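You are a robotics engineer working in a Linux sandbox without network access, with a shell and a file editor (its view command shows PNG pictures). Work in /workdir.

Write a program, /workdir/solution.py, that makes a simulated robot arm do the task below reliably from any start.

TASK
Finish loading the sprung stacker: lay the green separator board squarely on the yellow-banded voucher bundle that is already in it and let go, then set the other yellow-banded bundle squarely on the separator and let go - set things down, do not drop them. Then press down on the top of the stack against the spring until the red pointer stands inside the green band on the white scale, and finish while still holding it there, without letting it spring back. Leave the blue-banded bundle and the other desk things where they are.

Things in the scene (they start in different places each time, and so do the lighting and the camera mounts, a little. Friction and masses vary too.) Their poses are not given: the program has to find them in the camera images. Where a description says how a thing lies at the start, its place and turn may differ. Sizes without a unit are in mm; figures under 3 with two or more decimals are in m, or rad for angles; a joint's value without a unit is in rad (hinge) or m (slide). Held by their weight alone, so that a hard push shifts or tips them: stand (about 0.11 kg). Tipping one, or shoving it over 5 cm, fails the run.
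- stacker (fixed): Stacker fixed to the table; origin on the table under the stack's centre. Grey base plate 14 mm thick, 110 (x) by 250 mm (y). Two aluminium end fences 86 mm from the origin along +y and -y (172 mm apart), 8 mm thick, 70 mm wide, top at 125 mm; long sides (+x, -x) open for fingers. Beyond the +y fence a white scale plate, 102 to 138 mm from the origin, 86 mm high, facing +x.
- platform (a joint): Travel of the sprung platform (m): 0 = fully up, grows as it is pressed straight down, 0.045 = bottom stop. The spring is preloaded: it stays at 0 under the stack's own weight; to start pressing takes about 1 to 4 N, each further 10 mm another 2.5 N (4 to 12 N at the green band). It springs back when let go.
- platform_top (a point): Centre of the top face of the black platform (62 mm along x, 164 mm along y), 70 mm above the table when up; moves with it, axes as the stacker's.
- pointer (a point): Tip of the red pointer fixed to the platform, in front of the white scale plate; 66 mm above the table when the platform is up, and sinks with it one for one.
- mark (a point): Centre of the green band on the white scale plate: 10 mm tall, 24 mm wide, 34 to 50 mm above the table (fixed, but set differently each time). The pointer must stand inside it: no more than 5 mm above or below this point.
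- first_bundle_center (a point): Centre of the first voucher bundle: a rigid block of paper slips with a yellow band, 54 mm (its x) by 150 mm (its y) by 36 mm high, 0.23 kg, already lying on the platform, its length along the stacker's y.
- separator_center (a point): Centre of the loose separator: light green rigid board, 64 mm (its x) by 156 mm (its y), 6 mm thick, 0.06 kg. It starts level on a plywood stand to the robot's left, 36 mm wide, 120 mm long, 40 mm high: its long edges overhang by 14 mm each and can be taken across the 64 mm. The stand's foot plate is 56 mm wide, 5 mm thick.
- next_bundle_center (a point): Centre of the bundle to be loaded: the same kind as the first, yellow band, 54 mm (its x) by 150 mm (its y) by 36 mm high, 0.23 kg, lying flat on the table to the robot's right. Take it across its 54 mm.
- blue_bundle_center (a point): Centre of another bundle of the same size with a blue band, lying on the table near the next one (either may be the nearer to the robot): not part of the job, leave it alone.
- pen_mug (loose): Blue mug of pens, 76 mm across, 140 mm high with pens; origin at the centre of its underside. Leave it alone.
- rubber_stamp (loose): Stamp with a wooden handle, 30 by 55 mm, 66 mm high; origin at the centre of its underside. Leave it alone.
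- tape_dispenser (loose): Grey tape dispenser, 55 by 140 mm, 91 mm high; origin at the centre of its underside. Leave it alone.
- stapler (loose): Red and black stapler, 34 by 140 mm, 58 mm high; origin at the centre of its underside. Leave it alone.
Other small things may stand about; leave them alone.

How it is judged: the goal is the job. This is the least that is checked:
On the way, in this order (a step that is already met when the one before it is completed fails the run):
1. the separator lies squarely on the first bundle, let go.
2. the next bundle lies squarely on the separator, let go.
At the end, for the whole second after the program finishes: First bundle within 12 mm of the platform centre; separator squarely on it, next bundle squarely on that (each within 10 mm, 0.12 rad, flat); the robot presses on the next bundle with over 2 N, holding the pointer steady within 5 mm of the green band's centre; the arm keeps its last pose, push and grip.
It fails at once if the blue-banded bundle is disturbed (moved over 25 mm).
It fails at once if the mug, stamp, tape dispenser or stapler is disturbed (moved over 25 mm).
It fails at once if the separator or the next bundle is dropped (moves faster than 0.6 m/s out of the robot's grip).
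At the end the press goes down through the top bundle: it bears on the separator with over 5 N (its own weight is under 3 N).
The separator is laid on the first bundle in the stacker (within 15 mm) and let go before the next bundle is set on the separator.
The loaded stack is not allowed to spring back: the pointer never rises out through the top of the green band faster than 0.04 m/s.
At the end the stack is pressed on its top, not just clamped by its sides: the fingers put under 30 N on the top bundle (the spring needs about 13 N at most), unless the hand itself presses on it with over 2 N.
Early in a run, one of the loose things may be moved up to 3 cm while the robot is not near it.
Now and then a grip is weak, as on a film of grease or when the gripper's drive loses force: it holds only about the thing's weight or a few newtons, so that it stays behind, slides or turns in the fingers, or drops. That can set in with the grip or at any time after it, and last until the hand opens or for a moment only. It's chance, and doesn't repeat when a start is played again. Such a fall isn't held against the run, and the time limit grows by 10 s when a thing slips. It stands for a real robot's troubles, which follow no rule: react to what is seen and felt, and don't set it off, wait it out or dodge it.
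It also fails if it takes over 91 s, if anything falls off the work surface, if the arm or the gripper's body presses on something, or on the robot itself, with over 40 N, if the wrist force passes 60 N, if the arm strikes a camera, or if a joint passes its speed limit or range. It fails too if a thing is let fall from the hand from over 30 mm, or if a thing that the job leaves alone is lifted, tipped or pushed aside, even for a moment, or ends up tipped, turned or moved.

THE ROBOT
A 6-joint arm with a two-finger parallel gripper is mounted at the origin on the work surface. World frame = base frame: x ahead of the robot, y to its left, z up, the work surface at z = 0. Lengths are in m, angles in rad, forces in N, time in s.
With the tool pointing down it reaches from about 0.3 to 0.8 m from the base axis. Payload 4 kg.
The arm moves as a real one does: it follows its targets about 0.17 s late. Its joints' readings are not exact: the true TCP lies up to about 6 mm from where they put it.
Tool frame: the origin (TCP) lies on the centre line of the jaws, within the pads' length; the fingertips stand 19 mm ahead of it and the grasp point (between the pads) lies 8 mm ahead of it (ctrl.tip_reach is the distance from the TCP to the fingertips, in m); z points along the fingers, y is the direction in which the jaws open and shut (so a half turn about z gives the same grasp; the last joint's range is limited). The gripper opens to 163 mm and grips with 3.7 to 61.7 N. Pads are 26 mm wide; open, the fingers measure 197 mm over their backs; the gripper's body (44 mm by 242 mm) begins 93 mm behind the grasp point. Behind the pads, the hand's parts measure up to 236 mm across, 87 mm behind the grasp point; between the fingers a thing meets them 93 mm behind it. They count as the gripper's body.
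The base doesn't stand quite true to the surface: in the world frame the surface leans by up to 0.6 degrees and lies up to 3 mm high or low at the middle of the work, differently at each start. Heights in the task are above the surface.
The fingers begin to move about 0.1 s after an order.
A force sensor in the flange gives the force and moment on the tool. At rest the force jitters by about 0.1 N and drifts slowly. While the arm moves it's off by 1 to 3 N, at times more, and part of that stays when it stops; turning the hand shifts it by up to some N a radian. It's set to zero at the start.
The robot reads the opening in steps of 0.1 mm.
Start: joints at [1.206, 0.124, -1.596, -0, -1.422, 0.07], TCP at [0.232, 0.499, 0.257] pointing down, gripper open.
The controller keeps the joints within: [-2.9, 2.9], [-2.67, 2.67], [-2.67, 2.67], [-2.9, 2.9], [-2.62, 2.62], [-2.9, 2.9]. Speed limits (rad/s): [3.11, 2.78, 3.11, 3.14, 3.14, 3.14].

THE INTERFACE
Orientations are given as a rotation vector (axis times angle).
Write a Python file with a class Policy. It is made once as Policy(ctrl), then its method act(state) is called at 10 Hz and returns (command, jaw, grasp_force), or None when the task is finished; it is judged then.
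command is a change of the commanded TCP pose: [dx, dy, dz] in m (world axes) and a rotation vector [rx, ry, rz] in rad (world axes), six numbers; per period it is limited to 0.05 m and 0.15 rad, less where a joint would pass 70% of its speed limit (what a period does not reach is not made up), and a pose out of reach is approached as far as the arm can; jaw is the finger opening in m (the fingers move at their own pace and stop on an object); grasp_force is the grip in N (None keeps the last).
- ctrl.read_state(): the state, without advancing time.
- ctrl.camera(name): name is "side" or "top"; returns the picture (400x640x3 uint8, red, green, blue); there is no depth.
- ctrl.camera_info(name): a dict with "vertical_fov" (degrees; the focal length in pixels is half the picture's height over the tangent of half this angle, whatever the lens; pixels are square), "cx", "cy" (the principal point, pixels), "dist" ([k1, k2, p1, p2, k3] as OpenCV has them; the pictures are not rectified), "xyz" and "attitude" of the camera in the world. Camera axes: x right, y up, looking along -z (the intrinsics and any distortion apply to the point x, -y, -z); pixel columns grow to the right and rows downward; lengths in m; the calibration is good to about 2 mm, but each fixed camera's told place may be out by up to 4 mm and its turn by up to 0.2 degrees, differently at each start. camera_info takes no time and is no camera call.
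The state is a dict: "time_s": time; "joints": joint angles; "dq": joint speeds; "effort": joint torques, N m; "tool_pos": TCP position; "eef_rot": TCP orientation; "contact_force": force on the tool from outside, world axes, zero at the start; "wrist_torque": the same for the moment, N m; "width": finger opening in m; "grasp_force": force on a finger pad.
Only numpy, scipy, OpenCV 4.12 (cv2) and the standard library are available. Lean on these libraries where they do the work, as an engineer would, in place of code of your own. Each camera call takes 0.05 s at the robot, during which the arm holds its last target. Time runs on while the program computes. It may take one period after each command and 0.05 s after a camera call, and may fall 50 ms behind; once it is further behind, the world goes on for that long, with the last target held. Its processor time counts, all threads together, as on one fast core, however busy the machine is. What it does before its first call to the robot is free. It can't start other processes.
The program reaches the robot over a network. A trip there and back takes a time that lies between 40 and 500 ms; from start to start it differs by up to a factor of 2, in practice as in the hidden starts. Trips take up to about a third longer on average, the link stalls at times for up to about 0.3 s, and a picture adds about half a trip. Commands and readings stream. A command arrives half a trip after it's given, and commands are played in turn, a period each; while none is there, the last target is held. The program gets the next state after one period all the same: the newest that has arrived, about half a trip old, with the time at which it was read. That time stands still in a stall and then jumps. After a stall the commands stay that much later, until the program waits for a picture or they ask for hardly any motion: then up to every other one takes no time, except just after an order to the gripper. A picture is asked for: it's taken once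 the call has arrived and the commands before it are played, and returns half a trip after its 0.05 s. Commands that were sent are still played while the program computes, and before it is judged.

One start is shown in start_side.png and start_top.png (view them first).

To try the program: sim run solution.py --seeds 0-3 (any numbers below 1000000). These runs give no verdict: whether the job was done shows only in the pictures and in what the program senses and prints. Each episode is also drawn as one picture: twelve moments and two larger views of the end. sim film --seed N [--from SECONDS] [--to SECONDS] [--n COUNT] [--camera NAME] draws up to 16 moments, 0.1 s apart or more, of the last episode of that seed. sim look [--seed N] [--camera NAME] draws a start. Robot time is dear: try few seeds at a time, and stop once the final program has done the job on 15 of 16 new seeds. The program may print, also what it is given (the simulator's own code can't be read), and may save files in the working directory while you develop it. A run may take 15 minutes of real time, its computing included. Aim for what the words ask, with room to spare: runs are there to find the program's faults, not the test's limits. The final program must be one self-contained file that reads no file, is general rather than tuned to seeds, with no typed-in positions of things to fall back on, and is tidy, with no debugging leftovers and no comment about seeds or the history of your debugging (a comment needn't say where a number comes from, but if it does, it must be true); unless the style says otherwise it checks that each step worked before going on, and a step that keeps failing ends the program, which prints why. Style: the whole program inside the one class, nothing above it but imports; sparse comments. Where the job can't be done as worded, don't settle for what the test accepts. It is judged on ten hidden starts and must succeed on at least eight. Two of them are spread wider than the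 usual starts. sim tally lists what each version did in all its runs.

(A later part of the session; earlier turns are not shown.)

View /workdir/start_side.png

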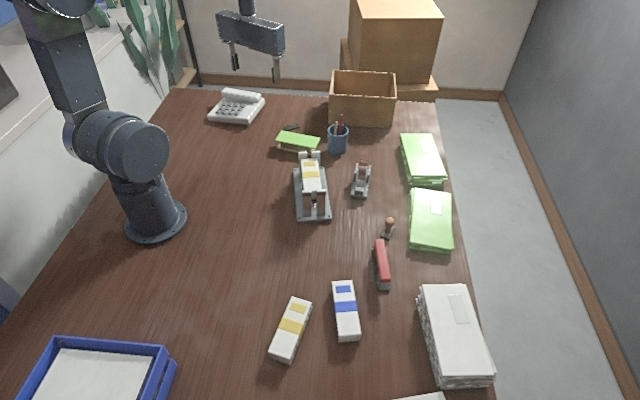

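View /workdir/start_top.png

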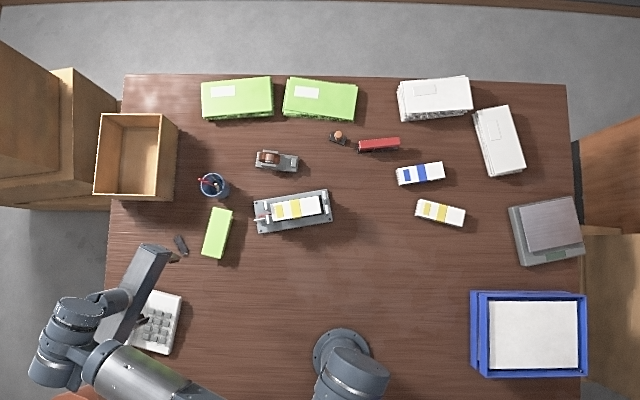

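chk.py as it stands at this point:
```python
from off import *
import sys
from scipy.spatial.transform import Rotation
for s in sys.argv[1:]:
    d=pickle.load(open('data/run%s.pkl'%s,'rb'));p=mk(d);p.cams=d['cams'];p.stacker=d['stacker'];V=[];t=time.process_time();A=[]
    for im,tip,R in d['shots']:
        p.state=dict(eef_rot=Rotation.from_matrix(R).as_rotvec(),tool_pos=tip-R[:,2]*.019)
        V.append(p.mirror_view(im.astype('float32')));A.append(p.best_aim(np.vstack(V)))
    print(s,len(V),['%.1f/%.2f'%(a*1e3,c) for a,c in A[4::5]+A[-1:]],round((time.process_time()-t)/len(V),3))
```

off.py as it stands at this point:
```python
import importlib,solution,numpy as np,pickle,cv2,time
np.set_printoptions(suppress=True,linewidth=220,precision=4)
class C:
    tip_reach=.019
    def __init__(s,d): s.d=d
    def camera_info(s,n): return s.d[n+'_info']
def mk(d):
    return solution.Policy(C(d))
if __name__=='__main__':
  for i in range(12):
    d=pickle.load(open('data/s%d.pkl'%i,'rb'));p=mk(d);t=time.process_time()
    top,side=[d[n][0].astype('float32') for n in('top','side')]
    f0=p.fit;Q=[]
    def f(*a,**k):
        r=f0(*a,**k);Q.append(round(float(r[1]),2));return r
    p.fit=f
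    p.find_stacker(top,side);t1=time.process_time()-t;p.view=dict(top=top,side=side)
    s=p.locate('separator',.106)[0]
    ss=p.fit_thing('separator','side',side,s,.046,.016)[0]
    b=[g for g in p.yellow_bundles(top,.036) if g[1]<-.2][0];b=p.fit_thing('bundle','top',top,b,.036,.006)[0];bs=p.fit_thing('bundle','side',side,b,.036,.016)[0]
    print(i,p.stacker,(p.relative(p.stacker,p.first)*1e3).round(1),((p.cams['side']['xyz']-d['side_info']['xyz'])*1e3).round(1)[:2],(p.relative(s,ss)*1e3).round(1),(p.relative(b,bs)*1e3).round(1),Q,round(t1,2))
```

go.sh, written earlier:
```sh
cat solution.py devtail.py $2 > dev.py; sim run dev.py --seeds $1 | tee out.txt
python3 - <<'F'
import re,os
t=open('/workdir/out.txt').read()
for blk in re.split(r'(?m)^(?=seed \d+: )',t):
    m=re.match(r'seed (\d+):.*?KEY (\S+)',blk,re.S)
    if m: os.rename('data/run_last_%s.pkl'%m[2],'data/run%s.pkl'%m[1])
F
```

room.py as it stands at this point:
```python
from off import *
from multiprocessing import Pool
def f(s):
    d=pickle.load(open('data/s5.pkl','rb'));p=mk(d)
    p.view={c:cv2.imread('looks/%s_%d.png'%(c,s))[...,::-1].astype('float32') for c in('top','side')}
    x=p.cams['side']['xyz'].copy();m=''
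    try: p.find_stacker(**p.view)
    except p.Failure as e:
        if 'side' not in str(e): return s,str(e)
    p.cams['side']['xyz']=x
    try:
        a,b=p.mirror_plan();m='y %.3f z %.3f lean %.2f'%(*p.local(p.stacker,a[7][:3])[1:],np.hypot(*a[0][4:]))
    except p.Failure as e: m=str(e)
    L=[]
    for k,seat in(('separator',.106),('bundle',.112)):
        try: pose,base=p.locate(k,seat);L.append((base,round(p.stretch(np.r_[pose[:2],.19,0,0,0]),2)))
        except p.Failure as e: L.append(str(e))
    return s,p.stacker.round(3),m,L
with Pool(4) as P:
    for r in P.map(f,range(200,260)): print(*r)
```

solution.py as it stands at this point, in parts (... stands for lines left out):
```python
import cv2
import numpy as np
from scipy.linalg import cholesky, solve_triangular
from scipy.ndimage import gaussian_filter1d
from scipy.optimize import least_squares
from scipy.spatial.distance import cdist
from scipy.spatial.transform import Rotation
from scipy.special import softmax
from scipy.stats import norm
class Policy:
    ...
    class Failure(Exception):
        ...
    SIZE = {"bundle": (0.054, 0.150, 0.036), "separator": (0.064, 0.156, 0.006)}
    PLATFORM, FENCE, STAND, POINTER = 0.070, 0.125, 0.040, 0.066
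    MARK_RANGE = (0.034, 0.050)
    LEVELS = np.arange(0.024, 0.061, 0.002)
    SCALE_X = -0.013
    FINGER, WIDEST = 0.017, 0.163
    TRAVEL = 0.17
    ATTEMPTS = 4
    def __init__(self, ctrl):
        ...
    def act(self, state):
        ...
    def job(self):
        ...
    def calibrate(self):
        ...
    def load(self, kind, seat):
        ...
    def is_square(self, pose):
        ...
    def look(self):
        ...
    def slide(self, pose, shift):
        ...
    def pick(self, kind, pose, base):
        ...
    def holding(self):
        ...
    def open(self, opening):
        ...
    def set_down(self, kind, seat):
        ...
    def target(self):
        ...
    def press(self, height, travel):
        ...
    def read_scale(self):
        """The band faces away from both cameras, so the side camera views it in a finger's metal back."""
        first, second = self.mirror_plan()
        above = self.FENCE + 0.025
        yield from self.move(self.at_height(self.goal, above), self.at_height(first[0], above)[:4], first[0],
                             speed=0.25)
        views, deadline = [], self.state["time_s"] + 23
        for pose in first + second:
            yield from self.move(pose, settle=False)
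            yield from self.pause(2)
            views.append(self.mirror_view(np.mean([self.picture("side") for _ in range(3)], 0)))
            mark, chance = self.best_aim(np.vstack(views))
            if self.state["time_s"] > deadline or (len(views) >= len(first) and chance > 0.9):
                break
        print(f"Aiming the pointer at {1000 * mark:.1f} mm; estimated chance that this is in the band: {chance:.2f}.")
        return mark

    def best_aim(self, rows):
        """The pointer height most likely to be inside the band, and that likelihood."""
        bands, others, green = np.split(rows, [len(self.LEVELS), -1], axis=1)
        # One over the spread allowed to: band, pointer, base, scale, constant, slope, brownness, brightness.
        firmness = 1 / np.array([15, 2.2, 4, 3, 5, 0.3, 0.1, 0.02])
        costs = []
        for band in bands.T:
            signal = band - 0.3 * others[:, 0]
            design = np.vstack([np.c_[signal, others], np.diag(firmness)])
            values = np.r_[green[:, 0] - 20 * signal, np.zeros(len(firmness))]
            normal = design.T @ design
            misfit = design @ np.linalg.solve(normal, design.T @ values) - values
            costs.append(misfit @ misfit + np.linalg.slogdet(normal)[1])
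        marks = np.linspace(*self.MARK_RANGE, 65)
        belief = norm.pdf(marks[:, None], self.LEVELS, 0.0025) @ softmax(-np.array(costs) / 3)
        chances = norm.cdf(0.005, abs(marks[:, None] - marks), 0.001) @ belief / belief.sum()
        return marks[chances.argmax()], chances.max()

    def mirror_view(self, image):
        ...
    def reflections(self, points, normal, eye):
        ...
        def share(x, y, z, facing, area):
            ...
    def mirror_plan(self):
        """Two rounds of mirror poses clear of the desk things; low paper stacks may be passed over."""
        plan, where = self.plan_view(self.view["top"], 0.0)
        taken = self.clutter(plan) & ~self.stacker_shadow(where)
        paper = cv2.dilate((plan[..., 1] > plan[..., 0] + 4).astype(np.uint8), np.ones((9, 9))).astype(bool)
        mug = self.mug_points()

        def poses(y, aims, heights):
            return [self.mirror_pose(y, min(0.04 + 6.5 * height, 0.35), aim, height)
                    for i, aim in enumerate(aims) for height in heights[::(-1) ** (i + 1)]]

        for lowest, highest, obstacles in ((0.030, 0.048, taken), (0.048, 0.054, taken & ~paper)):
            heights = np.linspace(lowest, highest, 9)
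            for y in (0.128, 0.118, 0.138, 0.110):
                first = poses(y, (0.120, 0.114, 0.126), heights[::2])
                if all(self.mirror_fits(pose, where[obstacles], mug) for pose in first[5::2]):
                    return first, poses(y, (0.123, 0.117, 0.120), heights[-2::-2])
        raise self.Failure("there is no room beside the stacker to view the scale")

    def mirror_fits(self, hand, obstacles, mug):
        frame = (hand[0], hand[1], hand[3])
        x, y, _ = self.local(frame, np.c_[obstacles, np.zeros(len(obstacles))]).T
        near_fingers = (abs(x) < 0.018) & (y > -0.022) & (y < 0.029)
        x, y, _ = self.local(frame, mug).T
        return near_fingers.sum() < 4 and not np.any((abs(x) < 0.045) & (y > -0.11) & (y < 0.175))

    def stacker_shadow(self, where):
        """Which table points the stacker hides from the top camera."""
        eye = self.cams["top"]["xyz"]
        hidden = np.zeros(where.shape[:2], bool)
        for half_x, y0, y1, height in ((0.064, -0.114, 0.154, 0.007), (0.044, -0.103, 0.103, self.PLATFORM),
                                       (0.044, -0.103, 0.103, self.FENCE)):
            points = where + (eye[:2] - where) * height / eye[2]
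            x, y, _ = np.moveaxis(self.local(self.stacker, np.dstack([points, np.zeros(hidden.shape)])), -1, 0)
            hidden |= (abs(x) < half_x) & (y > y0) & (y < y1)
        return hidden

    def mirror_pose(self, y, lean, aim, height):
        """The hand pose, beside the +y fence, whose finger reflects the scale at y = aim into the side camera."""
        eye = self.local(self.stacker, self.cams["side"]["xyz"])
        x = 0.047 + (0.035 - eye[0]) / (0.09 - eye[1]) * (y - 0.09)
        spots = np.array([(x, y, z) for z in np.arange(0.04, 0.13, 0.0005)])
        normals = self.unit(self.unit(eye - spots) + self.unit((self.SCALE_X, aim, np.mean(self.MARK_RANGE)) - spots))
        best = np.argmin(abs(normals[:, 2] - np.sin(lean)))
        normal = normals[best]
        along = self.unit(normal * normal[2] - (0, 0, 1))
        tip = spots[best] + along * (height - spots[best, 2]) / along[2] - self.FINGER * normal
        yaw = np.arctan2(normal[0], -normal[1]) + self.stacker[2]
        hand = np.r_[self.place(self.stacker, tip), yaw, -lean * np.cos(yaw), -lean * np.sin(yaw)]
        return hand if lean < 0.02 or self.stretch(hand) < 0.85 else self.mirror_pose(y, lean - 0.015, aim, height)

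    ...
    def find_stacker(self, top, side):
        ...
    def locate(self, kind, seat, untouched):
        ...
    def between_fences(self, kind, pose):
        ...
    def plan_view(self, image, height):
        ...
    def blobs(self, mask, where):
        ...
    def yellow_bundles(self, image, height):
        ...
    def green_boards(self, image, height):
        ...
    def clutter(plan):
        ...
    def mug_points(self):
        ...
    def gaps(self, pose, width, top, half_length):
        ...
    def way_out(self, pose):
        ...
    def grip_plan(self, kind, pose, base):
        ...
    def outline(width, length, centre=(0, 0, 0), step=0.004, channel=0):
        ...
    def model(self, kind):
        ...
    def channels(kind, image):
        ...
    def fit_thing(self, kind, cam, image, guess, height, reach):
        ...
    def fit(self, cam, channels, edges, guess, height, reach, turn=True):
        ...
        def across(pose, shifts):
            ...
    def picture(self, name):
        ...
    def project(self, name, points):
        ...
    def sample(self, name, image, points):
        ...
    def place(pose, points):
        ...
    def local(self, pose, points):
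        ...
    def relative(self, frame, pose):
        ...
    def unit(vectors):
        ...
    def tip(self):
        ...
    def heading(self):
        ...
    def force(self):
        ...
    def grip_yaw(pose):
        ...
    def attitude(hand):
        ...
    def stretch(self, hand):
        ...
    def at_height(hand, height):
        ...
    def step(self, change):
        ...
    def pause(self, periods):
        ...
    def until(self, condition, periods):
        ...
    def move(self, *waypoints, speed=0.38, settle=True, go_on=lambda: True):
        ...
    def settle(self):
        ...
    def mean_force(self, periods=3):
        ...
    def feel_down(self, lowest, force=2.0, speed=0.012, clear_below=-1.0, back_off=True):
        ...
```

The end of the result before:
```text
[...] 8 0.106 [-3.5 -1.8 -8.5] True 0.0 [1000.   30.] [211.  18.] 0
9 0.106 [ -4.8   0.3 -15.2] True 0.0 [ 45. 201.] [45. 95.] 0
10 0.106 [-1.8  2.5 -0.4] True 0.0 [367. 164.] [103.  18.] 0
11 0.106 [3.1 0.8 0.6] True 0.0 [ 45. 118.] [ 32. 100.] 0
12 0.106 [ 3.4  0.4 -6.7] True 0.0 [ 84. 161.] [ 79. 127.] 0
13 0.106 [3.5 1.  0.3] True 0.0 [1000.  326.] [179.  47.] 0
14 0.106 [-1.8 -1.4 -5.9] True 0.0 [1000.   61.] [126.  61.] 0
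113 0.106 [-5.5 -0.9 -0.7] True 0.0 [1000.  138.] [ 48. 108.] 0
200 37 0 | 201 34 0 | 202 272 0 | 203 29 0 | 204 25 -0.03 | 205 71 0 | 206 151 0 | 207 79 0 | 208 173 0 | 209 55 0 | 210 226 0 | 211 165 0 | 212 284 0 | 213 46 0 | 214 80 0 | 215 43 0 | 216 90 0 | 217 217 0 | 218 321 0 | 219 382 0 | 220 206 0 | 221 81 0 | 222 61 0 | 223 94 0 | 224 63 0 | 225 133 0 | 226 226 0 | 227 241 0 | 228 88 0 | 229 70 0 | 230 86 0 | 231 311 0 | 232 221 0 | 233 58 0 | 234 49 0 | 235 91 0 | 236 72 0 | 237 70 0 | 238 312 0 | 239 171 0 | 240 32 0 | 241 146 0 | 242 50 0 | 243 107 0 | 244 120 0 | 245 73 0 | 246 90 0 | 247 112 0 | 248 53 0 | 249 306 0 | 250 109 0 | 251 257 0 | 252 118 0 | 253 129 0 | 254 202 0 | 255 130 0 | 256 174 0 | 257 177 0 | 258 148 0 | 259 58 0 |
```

```bash
cd /workdir; sim run solution.py --seeds 111,113,204; sim tally | tail -1
```

```text
seed 111: ran (73.83 s, 0.68 s of it while the program computed)
  peaks (forces smoothed over 0.04 s; joint_speed as a share of its limit): {'wrist_N': 21.88, 'joint_speed': 0.39}
  printed:
    Aiming the pointer at 39.5 mm; estimated chance that this is in the band: 0.91.
    Sliding the bundle away from its neighbour.
    Holding the stack 26.5 mm down with 8.8 N.
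seed 113: ran (64.52 s, 0.54 s of it while the program computed)
  peaks (forces smoothed over 0.04 s; joint_speed as a share of its limit): {'wrist_N': 10.22, 'joint_speed': 0.39}
  printed:
    Aiming the pointer at 37.3 mm; estimated chance that this is in the band: 0.97.
    Holding the stack 28.7 mm down with 10.4 N.
seed 204: ran (80.73 s, 0.72 s of it while the program computed)
  peaks (forces smoothed over 0.04 s; joint_speed as a share of its limit): {'wrist_N': 13.58, 'joint_speed': 0.41}
  printed:
    Aiming the pointer at 48.5 mm; estimated chance that this is in the band: 0.93.
    Sliding the bundle away from its neighbour.
    Holding the stack 17.5 mm down with 6.5 N.
seed 111 drawn, picture: /workdir/pics/film_73_111.png
seed 113 drawn, picture: /workdir/pics/film_73_113.png
seed 204 drawn, picture: /workdir/pics/film_73_204.png
3 run
version 21, solution.py as it stands: 3 runs, on seeds 111,113,204; peak wrist force 22 N, highest fall 1 mm, largest shift of a thing to be left alone 0 mm
```

```bash
cd /workdir; sim film --seed 111 --from 44 --to 59 --n 16
```

View /workdir/pics/film_73_204.png

```text
picture: /workdir/pics/part_2_111.png
```

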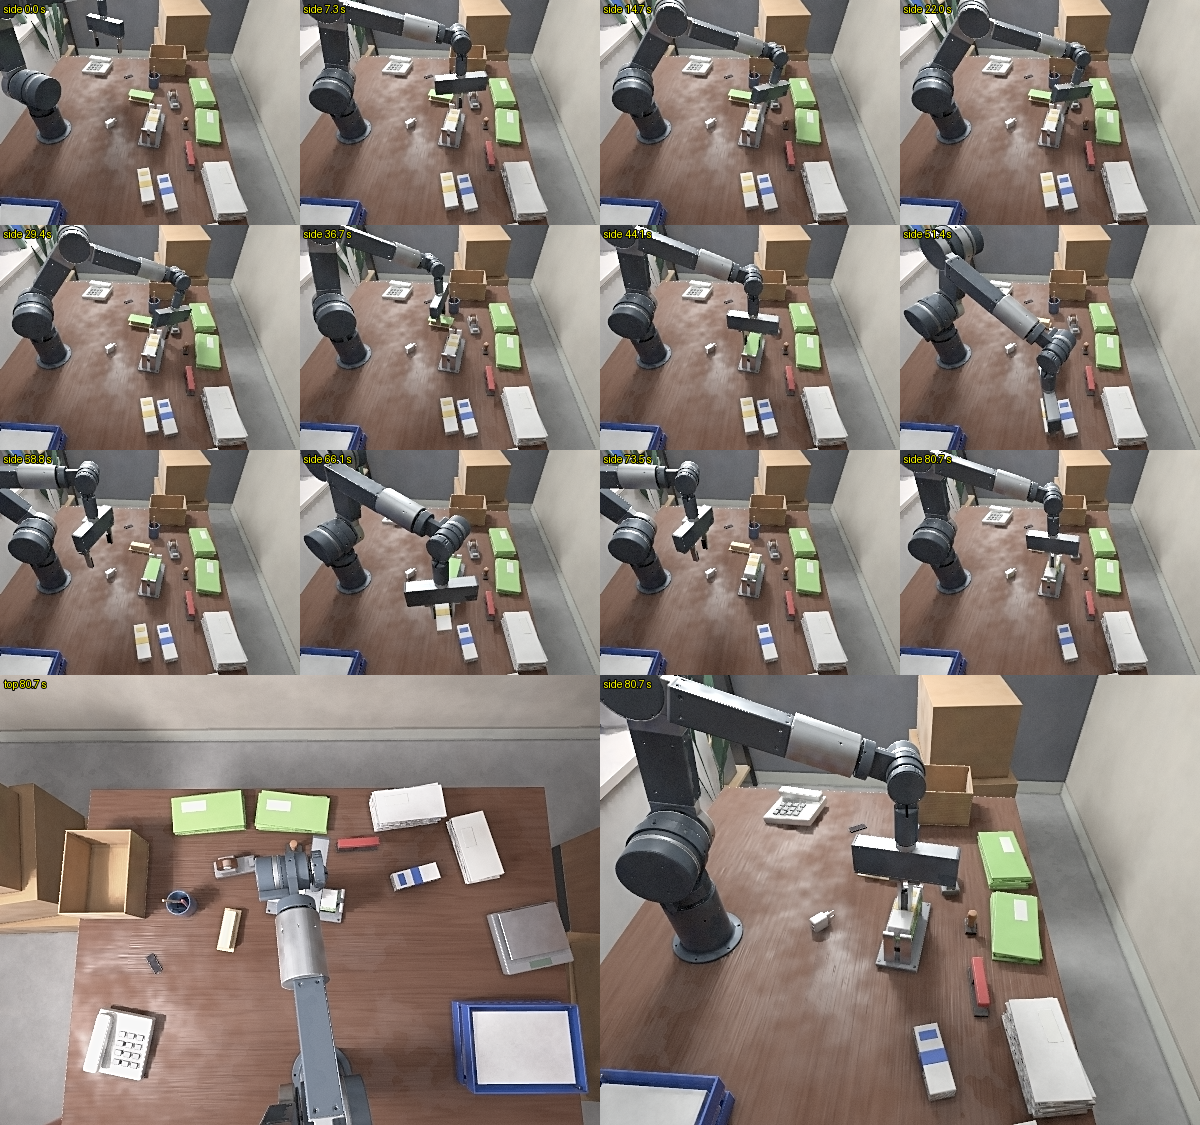

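```bash
cd /workdir; export OMP_NUM_THREADS=1 OPENBLAS_NUM_THREADS=1; python3 - <<'E'
t=open('solution.py').read()
def r(a,b):
    global t
    assert a in t,a
    t=t.replace(a,b)
r('''        belief = norm.pdf(marks[:, None], self.LEVELS, 0.0025) @ softmax(-np.array(costs) / 3)
        chances = norm.cdf(0.005, abs(marks[:, None] - marks), 0.001) @ belief / belief.sum()
        return marks[chances.argmax()], chances.max()
''','''        aims = np.linspace(marks[0] + 0.0035, marks[-1] - 0.0035, 37)
        misread = 0.03 / np.ptp(marks)
        belief = norm.pdf(marks[:, None], self.LEVELS, 0.0025) @ softmax(-np.array(costs) / 3) + misread
        chances = norm.cdf(0.005, abs(aims[:, None] - marks), 0.001) @ belief / belief.sum()
        return aims[chances.argmax()], chances.max()
''')
r("chance > 0.9)","chance > 0.89)")
r("half-way","half-way") if 0 else None
open('solution.py','w').write(t)
E
python3 chk.py $(seq 0 14) | cut -c1-70; awk 'length>121' solution.py; python3 -m pyflakes solution.py; sim run solution.py --seeds 120-127 | grep -v drawn
```

```text
0 15 ['46.2/0.95', '46.5/0.95', '46.5/0.95', '46.5/0.95'] 0.058
1 15 ['46.5/0.93', '46.5/0.94', '46.5/0.94', '46.5/0.94'] 0.05
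2 15 ['39.3/0.87', '39.5/0.90', '40.2/0.90', '40.2/0.90'] 0.046
3 15 ['45.5/0.76', '44.5/0.70', '43.8/0.72', '43.8/0.72'] 0.057
4 15 ['44.8/0.66', '45.8/0.90', '41.2/0.82', '41.2/0.82'] 0.044
5 15 ['44.5/0.89', '44.8/0.91', '45.2/0.93', '45.2/0.93'] 0.041
6 15 ['44.2/0.65', '45.0/0.68', '45.2/0.72', '45.2/0.72'] 0.04
7 15 ['38.0/0.85', '37.8/0.91', '37.5/0.93', '37.5/0.93'] 0.049
8 15 ['38.0/0.88', '37.5/0.93', '37.5/0.93', '37.5/0.93'] 0.039
9 15 ['44.0/0.82', '43.5/0.83', '44.2/0.88', '44.2/0.88'] 0.033
10 15 ['45.0/0.85', '44.0/0.84', '44.5/0.88', '44.5/0.88'] 0.051
11 15 ['38.3/0.88', '37.8/0.93', '37.5/0.95', '37.5/0.95'] 0.046
12 15 ['40.5/0.62', '43.8/0.62', '44.0/0.63', '44.0/0.63'] 0.034
13 15 ['38.3/0.86', '37.5/0.90', '37.5/0.94', '37.5/0.94'] 0.053
14 15 ['38.0/0.92', '37.5/0.95', '38.3/0.94', '38.3/0.94'] 0.041
seed 120: ran (70.64 s, 0.48 s of it while the program computed)
  peaks (forces smoothed over 0.04 s; joint_speed as a share of its limit): {'wrist_N': 7.27, 'joint_speed': 0.39}
  printed:
    Aiming the pointer at 44.2 mm; estimated chance that this is in the band: 0.69.
    Holding the stack 21.8 mm down with 7.0 N.
seed 121: ran (69.4 s, 0.49 s of it while the program computed)
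  peaks (forces smoothed over 0.04 s; joint_speed as a share of its limit): {'wrist_N': 8.93, 'joint_speed': 0.39}
  printed:
    Aiming the pointer at 42.2 mm; estimated chance that this is in the band: 0.86.
    Holding the stack 23.8 mm down with 8.3 N.
seed 122: ran (62.52 s, 0.57 s of it while the program computed)
  peaks (forces smoothed over 0.04 s; joint_speed as a share of its limit): {'wrist_N': 9.3, 'joint_speed': 0.41}
  printed:
    Aiming the pointer at 39.0 mm; estimated chance that this is in the band: 0.91.
    Holding the stack 27.0 mm down with 9.7 N.
seed 123: ran (76.58 s, 0.88 s of it while the program computed)
  peaks (forces smoothed over 0.04 s; joint_speed as a share of its limit): {'wrist_N': 8.73, 'joint_speed': 0.38}
  printed:
    Aiming the pointer at 46.5 mm; estimated chance that this is in the band: 0.96.
    The separator slipped out of the hand.
    The bundle slipped out of the hand.
    Holding the stack 19.5 mm down with 8.1 N.
seed 124: ran (8.07 s, 0.26 s of it while the program computed)
  peaks (forces smoothed over 0.04 s; joint_speed as a share of its limit): {'wrist_N': 7.01, 'joint_speed': 0.28}
  printed:
    Stopped: there is no room beside the stacker to view the scale
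seed 125: ran (70.47 s, 0.45 s of it while the program computed)
  peaks (forces smoothed over 0.04 s; joint_speed as a share of its limit): {'wrist_N': 8.82, 'joint_speed': 0.43}
  printed:
    Aiming the pointer at 42.0 mm; estimated chance that this is in the band: 0.89.
    Holding the stack 24.0 mm down with 8.9 N.
seed 126: ran (68.58 s, 0.53 s of it while the program computed)
  peaks (forces smoothed over 0.04 s; joint_speed as a share of its limit): {'wrist_N': 7.73, 'joint_speed': 0.41}
  printed:
    Aiming the pointer at 44.2 mm; estimated chance that this is in the band: 0.82.
    Holding the stack 21.8 mm down with 7.4 N.
seed 127: ran (66.76 s, 0.68 s of it while the program computed)
  peaks (forces smoothed over 0.04 s; joint_speed as a share of its limit): {'wrist_N': 7.28, 'joint_speed': 0.38}
  printed:
    Aiming the pointer at 46.5 mm; estimated chance that this is in the band: 0.93.
    The separator slipped out of the hand.
    Holding the stack 19.5 mm down with 7.7 N.
8 run
```

```bash
cd /workdir; export OMP_NUM_THREADS=1 OPENBLAS_NUM_THREADS=1; cat > x_none.py <<'E'

Dev=Policy
class Policy(Dev):
    def job(self):
        self.view={n:self.picture(n) for n in self.cams}
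        self.find_stacker(**self.view)
        yield np.zeros(6),0.16,None
E
bash go.sh 124 x_none.py >/dev/null; cat > rm.py <<'E'
from off import *
import sys
d=pickle.load(open('data/run%s.pkl'%sys.argv[1],'rb'));p=mk(d);p.cams=d['cams'];p.stacker=S=d['stacker'];top=d['pics'][0][1].astype('float32');p.view=dict(top=top);print(S)
plan,where=p.plan_view(top,0.);taken=p.clutter(plan)&~p.stacker_shadow(where);mug=p.mug_points()
im=plan[...,::-1].copy();im2=im.copy();im2[taken]=(0,0,255)
px=lambda q:np.c_[(q[:,1]+.66)/.002,(q[:,0]-.12)/.002]
for q in px(mug).astype(int): im2[q[1],q[0]]=(255,0,0)
c=px(p.place(S,[[.05,.13,0]]))[0].astype(int)
Z=[cv2.resize(cv2.copyMakeBorder(x,90,90,90,90,0)[c[1]:c[1]+180,c[0]:c[0]+180].astype('uint8'),None,fx=4,fy=4,interpolation=0) for x in(im,im2)]
for y in (.128,.118,.138,.110):
    R=[]
    for h in(.03,.048,.054):
        hd=p.mirror_pose(y,min(.04+6.5*h,.35),.12,h);R.append((p.mirror_fits(hd,where[taken],mug[:0]),p.mirror_fits(hd,where[taken][:0],mug)))
        if h==.048:
          for box in([(-.018,-.022,0),(.018,-.022,0),(.018,.029,0),(-.018,.029,0)],[(-.045,-.11,0),(.045,-.11,0),(.045,.175,0),(-.045,.175,0)]):
            cv2.polylines(Z[1],[((px(p.place((hd[0],hd[1],hd[3]),box))-c+90.5)*4).astype('int32')],True,(0,255,255))
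    print(y,np.array(R).tolist(),hd)
cv2.imwrite('z.png',np.hstack([z[::-1,::-1] for z in Z]))
E
python3 rm.py 124
```

View /workdir/z.png

```text
[0.6362 0.1153 0.1187]
0.128 [[False, True], [False, True], [False, True]] [ 0.6858  0.2607  0.0482 -0.7894 -0.2465  0.2485]
0.118 [[False, True], [False, True], [False, True]] [ 0.6859  0.249   0.0482 -0.8807 -0.2228  0.2699]
0.138 [[False, True], [False, True], [False, True]] [ 0.6855  0.2722  0.0482 -0.706  -0.2663  0.2271]
0.11 [[False, True], [False, True], [False, True]] [ 0.6857  0.2395  0.0482 -0.9573 -0.2015  0.2862]
```

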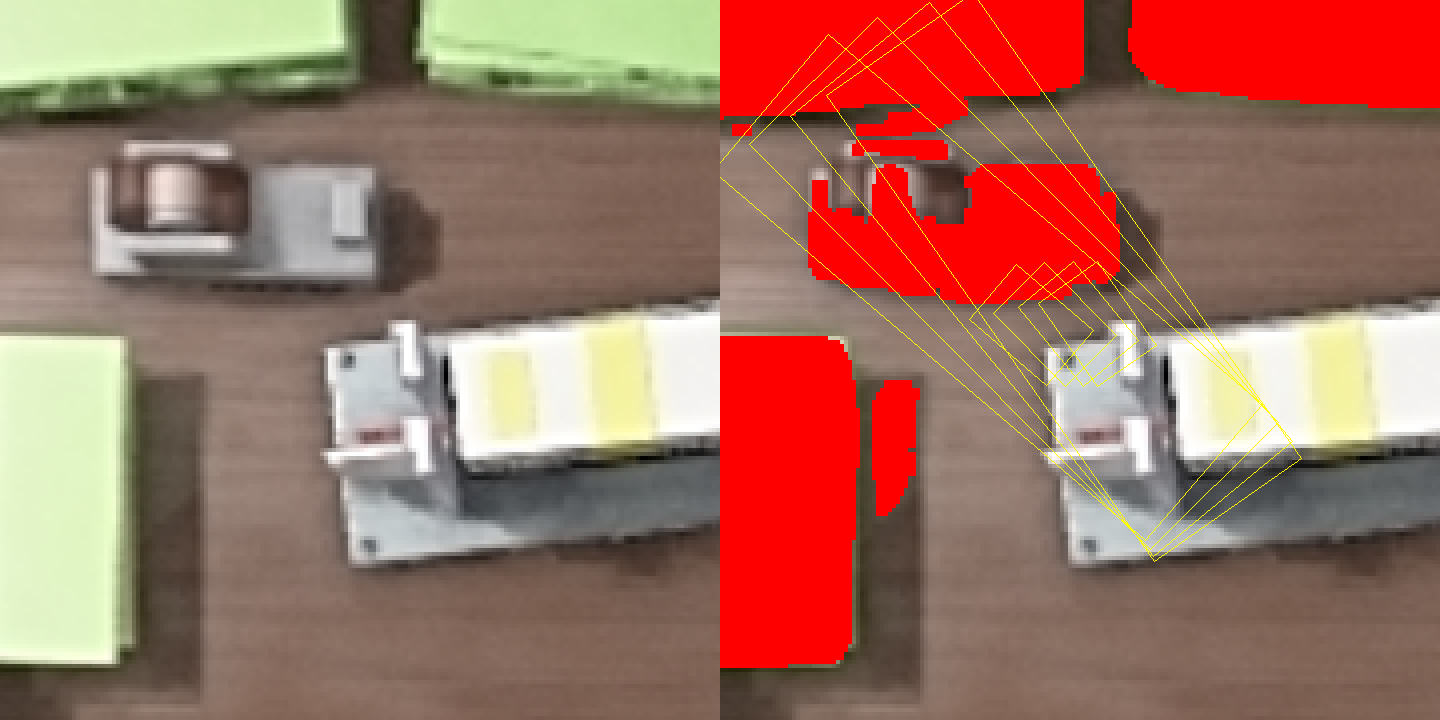

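```bash
cd /workdir; export OMP_NUM_THREADS=1 OPENBLAS_NUM_THREADS=1; python3 - <<'E'
t=open('solution.py').read()
def r(a,b):
    global t
    assert a in t,a
    t=t.replace(a,b)
r('''        def poses(y, aims, heights):
            return [self.mirror_pose(y, min''','''        def poses(spot, aims, heights):
            return [self.mirror_pose(spot, min''')
r('''        for lowest, highest, obstacles in ((0.030, 0.048, taken), (0.048, 0.054, taken & ~paper)):
            heights = np.linspace(lowest, highest, 9)
            for y in (0.128, 0.118, 0.138, 0.110):
                first = poses(y, (0.120, 0.114, 0.126), heights[::2])
                if all(self.mirror_fits(pose, where[obstacles], mug) for pose in first[5::2]):
                    return first, poses(y, (0.123, 0.117, 0.120), heights[-2::-2])
''','''        in_view = [(0, y) for y in (0.128, 0.118, 0.138, 0.110)]
        part_hidden = [(inset, y) for inset in (0.006, 0.012, 0.018) for y in (0.128, 0.120, 0.138, 0.155)]
        for spots, lowest, highest, obstacles in ((in_view, 0.030, 0.048, taken),
                                                  (in_view + part_hidden, 0.048, 0.054, taken & ~paper)):
            heights = np.linspace(lowest, highest, 9)
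            for spot in spots:
                first = poses(spot, (0.120, 0.114, 0.126), heights[::2])
                if all(self.mirror_fits(pose, where[obstacles], mug) for pose in first[5::2]):
                    return first, poses(spot, (0.123, 0.117, 0.120), heights[-2::-2])
''')
r("def mirror_pose(self, y, lean","def mirror_pose(self, spot, lean")
r('''        x = 0.047 + (0.035''','''        inset, y = spot
        x = 0.047 - inset + (0.035''')
r("self.mirror_pose(y, lean - 0.015","self.mirror_pose(spot, lean - 0.015")
r('''        spots = np.array([(x, y, z) for z in np.arange(0.04, 0.13, 0.0005)])
        normals = self.unit(self.unit(eye - spots) + self.unit((self.SCALE_X, aim, np.mean(self.MARK_RANGE)) - spots))
''','''        line = np.array([(x, y, z) for z in np.arange(0.04, 0.13, 0.0005)])
        normals = self.unit(self.unit(eye - line) + self.unit((self.SCALE_X, aim, np.mean(self.MARK_RANGE)) - line))
''')
r("tip = spots[best] + along * (height - spots[best, 2])","tip = line[best] + along * (height - line[best, 2])")
open('solution.py','w').write(t)
E
cat > cl.py <<'E'
from off import *
d=pickle.load(open('data/run124.pkl','rb'));p=mk(d);p.cams=d['cams'];p.stacker=S=d['stacker'];top=d['pics'][0][1].astype('float32');p.view=dict(top=top)
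plan,where=p.plan_view(top,0.);taken=p.clutter(plan)&~p.stacker_shadow(where);mug=p.mug_points()
box=np.array([(u,v,-w) for u in np.linspace(-.013,.013,9) for v in np.linspace(-.017,.017,9) for w in np.arange(0,.1,.005)]+[(u,v,-.101) for u in(-.022,0,.022) for v in np.linspace(-.121,.121,40)])
def dist(P,lo,hi): return np.linalg.norm(np.maximum(np.maximum(lo-P,P-hi),0),axis=1).min()*1e3
for st in (S,(.44,.1,-.26),(.5,-.1,0.),(.66,-.1,.28)):
  p.stacker=st=np.array(st);print(st)
  for spot in [(0,.128),(0,.11)]+[(i,y) for i in(.006,.012,.018) for y in(.128,.12,.138,.155)]:
    R=[]
    for aim in(.114,.126):
      for h in((.03,.048) if spot[0]==0 else (.048,.054)):
        hd=p.mirror_pose(spot,min(.04+6.5*h,.35),aim,h);P=p.local(st,hd[:3]+p.attitude(hd).apply(box))
        R.append((dist(P,(-.035,.086,0),(.035,.094,.125)),dist(P,(-.018,.09,0),(.004,.138,.086)),p.mirror_fits(hd,where[taken],mug)))
    print('  ',spot,np.min(R,0).round())
p.stacker=S;a,b=p.mirror_plan();print(p.local(S,a[7][:3]))
E
python3 cl.py
```

```text
[0.6362 0.1153 0.1187]
   (0, 0.128) [15. 34.  0.]
   (0, 0.11) [12. 32.  0.]
   (0.006, 0.128) [29. 34.  0.]
   (0.006, 0.12) [21. 33.  0.]
   (0.006, 0.138) [40. 36.  0.]
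   (0.006, 0.155) [49. 45.  0.]
   (0.012, 0.128) [26. 28.  0.]
   (0.012, 0.12) [17. 27.  0.]
   (0.012, 0.138) [38. 31.  0.]
   (0.012, 0.155) [48. 40.  0.]
   (0.018, 0.128) [24. 22.  1.]
   (0.018, 0.12) [15. 21.  1.]
   (0.018, 0.138) [36. 25.  1.]
   (0.018, 0.155) [48. 35.  1.]
[ 0.44  0.1  -0.26]
   (0, 0.128) [13. 12.  1.]
   (0, 0.11) [ 3. 19.  1.]
   (0.006, 0.128) [24.  9.  1.]
   (0.006, 0.12) [14. 13.  1.]
   (0.006, 0.138) [37.  7.  1.]
   (0.006, 0.155) [48. 19.  1.]
   (0.012, 0.128) [24.  3.  1.]
   (0.012, 0.12) [14.  7.  1.]
   (0.012, 0.138) [38.  4.  1.]
   (0.012, 0.155) [49. 18.  1.]
   (0.018, 0.128) [25.  0.  1.]
   (0.018, 0.12) [15.  2.  1.]
   (0.018, 0.138) [39.  2.  1.]
   (0.018, 0.155) [49. 18.  1.]
[ 0.5 -0.1  0. ]
   (0, 0.128) [13. 22.  1.]
   (0, 0.11) [ 5. 24.  1.]
   (0.006, 0.128) [22. 21.  1.]
   (0.006, 0.12) [13. 22.  1.]
   (0.006, 0.138) [34. 20.  1.]
   (0.006, 0.155) [47. 27.  1.]
   (0.012, 0.128) [22. 15.  1.]
   (0.012, 0.12) [13. 16.  1.]
   (0.012, 0.138) [34. 14.  1.]
   (0.012, 0.155) [47. 23.  1.]
   (0.018, 0.128) [22.  9.  1.]
   (0.018, 0.12) [13. 11.  1.]
   (0.018, 0.138) [34.  9.  1.]
   (0.018, 0.155) [47. 21.  1.]
[ 0.66 -0.1   0.28]
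   (0, 0.128) [16. 40.  1.]
   (0, 0.11) [13. 35.  1.]
   (0.006, 0.128) [31. 41.  1.]
   (0.006, 0.12) [22. 38.  1.]
   (0.006, 0.138) [42. 44.  1.]
   (0.006, 0.155) [49. 55.  1.]
   (0.012, 0.128) [27. 35.  1.]
   (0.012, 0.12) [18. 33.  1.]
   (0.012, 0.138) [39. 39.  1.]
   (0.012, 0.155) [48. 50.  1.]
   (0.018, 0.128) [24. 29.  1.]
   (0.018, 0.12) [15. 27.  1.]
   (0.018, 0.138) [36. 33.  1.]
   (0.018, 0.155) [48. 44.  1.]
[0.0475 0.1399 0.0451]
```

```bash
cd /workdir; export OMP_NUM_THREADS=1 OPENBLAS_NUM_THREADS=1; python3 - <<'E'
t=open('solution.py').read()
def r(a,b):
    global t
    assert a in t,a
    t=t.replace(a,b)
a=t.index("    def mirror_fits(");b=t.index("    def stacker_shadow")
t=t[:a]+'''    def mirror_fits(self, hand, obstacles, mug):
        def count(points, half_x, y0, y1):
            x, y, _ = self.local((hand[0], hand[1], hand[3]), np.c_[points[:, :2], np.zeros(len(points))]).T
            return np.sum((abs(x) < half_x) & (y > y0) & (y < y1))

        fence, pointer = (self.place(self.stacker, np.linspace((0.004, 0.094, 0), end, 20))
                          for end in ((0.035, 0.094, 0), (0.004, 0.138, 0)))
        return (count(obstacles, 0.018, -0.022, 0.029) < 4 and not count(mug, 0.045, -0.11, 0.175)
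                and not count(np.vstack([fence, pointer]), 0.019, -0.023, 0.023))

'''+t[b:]
open('solution.py','w').write(t)
E
python3 cl.py | awk '{printf "%s", $0; if (NR%5==0) print ""}'; cat > inf.py <<'E'
from off import *
d=pickle.load(open('data/run124.pkl','rb'));p=mk(d);p.cams=d['cams'];p.stacker=S=d['stacker']
for spot in [(0,.128),(0,.11)]+[(i,y) for i in(.006,.012,.018) for y in(.128,.12,.138,.155,.17)]:
    I=0
    for aim in(.114,.12,.126):
        hd=p.mirror_pose(spot,.35,aim,.05);R=p.attitude(hd);p.state=dict(eef_rot=R.as_rotvec(),tool_pos=hd[:3]-R.apply((0,0,.019)))
        M=p.mirror_view(np.full((400,640,3),100,'float32'));I+=((M[:,11]-M[:,7])**2).sum()
    print(spot,round(I*1e3,1))
E
echo; python3 inf.py
```

```text
[0.6362 0.1153 0.1187]   (0, 0.128) [15. 34.  0.]   (0, 0.11) [12. 32.  0.]   (0.006, 0.128) [29. 34.  0.]   (0.006, 0.12) [21. 33.  0.]
   (0.006, 0.138) [40. 36.  0.]   (0.006, 0.155) [49. 45.  0.]   (0.012, 0.128) [26. 28.  0.]   (0.012, 0.12) [17. 27.  0.]   (0.012, 0.138) [38. 31.  0.]
   (0.012, 0.155) [48. 40.  0.]   (0.018, 0.128) [24. 22.  1.]   (0.018, 0.12) [15. 21.  1.]   (0.018, 0.138) [36. 25.  1.]   (0.018, 0.155) [48. 35.  1.]
[ 0.44  0.1  -0.26]   (0, 0.128) [13. 12.  1.]   (0, 0.11) [ 3. 19.  0.]   (0.006, 0.128) [24.  9.  1.]   (0.006, 0.12) [14. 13.  1.]
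   (0.006, 0.138) [37.  7.  0.]   (0.006, 0.155) [48. 19.  1.]   (0.012, 0.128) [24.  3.  0.]   (0.012, 0.12) [14.  7.  0.]   (0.012, 0.138) [38.  4.  0.]
   (0.012, 0.155) [49. 18.  1.]   (0.018, 0.128) [25.  0.  0.]   (0.018, 0.12) [15.  2.  0.]   (0.018, 0.138) [39.  2.  0.]   (0.018, 0.155) [49. 18.  1.]
[ 0.5 -0.1  0. ]   (0, 0.128) [13. 22.  1.]   (0, 0.11) [ 5. 24.  0.]   (0.006, 0.128) [22. 21.  1.]   (0.006, 0.12) [13. 22.  1.]
   (0.006, 0.138) [34. 20.  1.]   (0.006, 0.155) [47. 27.  1.]   (0.012, 0.128) [22. 15.  1.]   (0.012, 0.12) [13. 16.  1.]   (0.012, 0.138) [34. 14.  1.]
   (0.012, 0.155) [47. 23.  1.]   (0.018, 0.128) [22.  9.  1.]   (0.018, 0.12) [13. 11.  1.]   (0.018, 0.138) [34.  9.  1.]   (0.018, 0.155) [47. 21.  1.]
[ 0.66 -0.1   0.28]   (0, 0.128) [16. 40.  1.]   (0, 0.11) [13. 35.  1.]   (0.006, 0.128) [31. 41.  1.]   (0.006, 0.12) [22. 38.  1.]
   (0.006, 0.138) [42. 44.  1.]   (0.006, 0.155) [49. 55.  1.]   (0.012, 0.128) [27. 35.  1.]   (0.012, 0.12) [18. 33.  1.]   (0.012, 0.138) [39. 39.  1.]
   (0.012, 0.155) [48. 50.  1.]   (0.018, 0.128) [24. 29.  1.]   (0.018, 0.12) [15. 27.  1.]   (0.018, 0.138) [36. 33.  1.]   (0.018, 0.155) [48. 44.  1.]
[0.0475 0.1399 0.0451]
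(0, 0.128) 5.4
(0, 0.11) 5.9
(0.006, 0.128) 6.8
(0.006, 0.12) 7.9
(0.006, 0.138) 4.9
(0.006, 0.155) 2.2
(0.006, 0.17) 0.9
(0.012, 0.128) 6.6
(0.012, 0.12) 7.2
(0.012, 0.138) 5.2
(0.012, 0.155) 1.7
(0.012, 0.17) 0.7
(0.018, 0.128) 1.7
(0.018, 0.12) 1.2
(0.018, 0.138) 1.8
(0.018, 0.155) 0.5
(0.018, 0.17) 0.3
```

```bash
cd /workdir; export OMP_NUM_THREADS=1 OPENBLAS_NUM_THREADS=1; sed -i 's/for y in (0.128, 0.120, 0.138, 0.155)\]/for y in (0.128, 0.120, 0.138)]/' solution.py; sed -i "s/p.locate(k,seat)/p.locate(k,seat,True)/; s/return s,p.stacker.round(3),m,L/return s,m/" room.py; python3 room.py | cut -d' ' -f2-5 | sed -E 's/0.13[0-9]/0.13x/' | sort | uniq -c
cat > x_drop.py <<'E'

Dev=Policy
class Policy(Dev):
    def job(self):
        self.goal = np.r_[self.tip(), self.heading(), 0, 0]
        self.view={n:self.picture(n) for n in self.cams}
        self.find_stacker(**self.view)
        yield from self.calibrate()
        yield from self.look()
        self.todo={'separator','bundle'};self.k=None
        yield from self.load("separator", self.PLATFORM + 0.036)
        yield from self.load("bundle", self.PLATFORM + 0.042)
    def set_down(self,kind,seat):
        g=Dev.set_down(self,kind,seat);n=0;when=int(self.stacker[0]*1e4)%8+5
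        for c in g:
            n+=1
            if kind in self.todo and when<=n<when+4: c=(c[0],.075,c[2])
            if n==when+4: self.todo.discard(kind)
            yield c
        self.todo.discard(kind)
E
bash go.sh 2,9,13 x_drop.py | grep -vE "fit |look ->"
```

```text
      1 y 0.116 z 0.034
     59 y 0.13x z 0.034
seed 2: ran (62.33 s, 0.88 s of it while the program computed)
  peaks (forces smoothed over 0.04 s; joint_speed as a share of its limit): {'wrist_N': 52.26, 'joint_speed': 0.44}
  printed:
    6.2 feel_down -> 0.1021 
    6.6 calibrate -> None [-6.  -3.1 -3.9]
    13.9 feel_down -> None 
    14.5 pick -> 1.0 
    The separator slipped out of the hand.
    17.2 set_down -> None 
    24.2 feel_down -> 0.0014 
    The grip on the separator is not firm.
    25.3 pick -> 1.0 
    32.0 feel_down -> 0.1065 
    32.5 set_down -> None 
       SQUARE [ 0.4 -2.5 -0.2]
    40.4 feel_down -> None 
    41.0 pick -> 1.0 
    The bundle slipped out of the hand.
    43.7 set_down -> None 
    51.5 feel_down -> None 
    52.0 pick -> 1.0 
    57.9 feel_down -> 0.1277 
    58.3 set_down -> None 
       SQUARE [ 0.1 -1.2  0.1]
    KEY 1.2996
seed 9: stopped at 21.91 s: the force at the wrist passed 60 N (21.91 s, 0.38 s of it while the program computed)
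  peaks (forces smoothed over 0.04 s; joint_speed as a share of its limit): {'wrist_N': 60.86, 'joint_speed': 0.52}
  printed:
    5.7 feel_down -> 0.103 
    6.1 calibrate -> None [-6.2 -4.1 -3. ]
    13.1 feel_down -> None 
    13.6 pick -> 1.0 
    The separator slipped out of the hand.
    15.8 set_down -> None 
seed 13: stopped at 23.34 s: the force at the wrist passed 60 N (23.34 s, 0.45 s of it while the program computed)
  peaks (forces smoothed over 0.04 s; joint_speed as a share of its limit): {'wrist_N': 60.12, 'joint_speed': 0.37}
  printed:
    6.1 feel_down -> 0.1022 
    6.5 calibrate -> None [-3.2 -2.3 -3.8]
    13.5 feel_down -> None 
    14.0 pick -> 1.0 
    The separator slipped out of the hand.
    16.7 set_down -> None 
seed 2 drawn, picture: /workdir/pics/film_85_2.png
seed 9 drawn, picture: /workdir/pics/film_85_9.png
seed 13 drawn, picture: /workdir/pics/film_85_13.png
3 run
```

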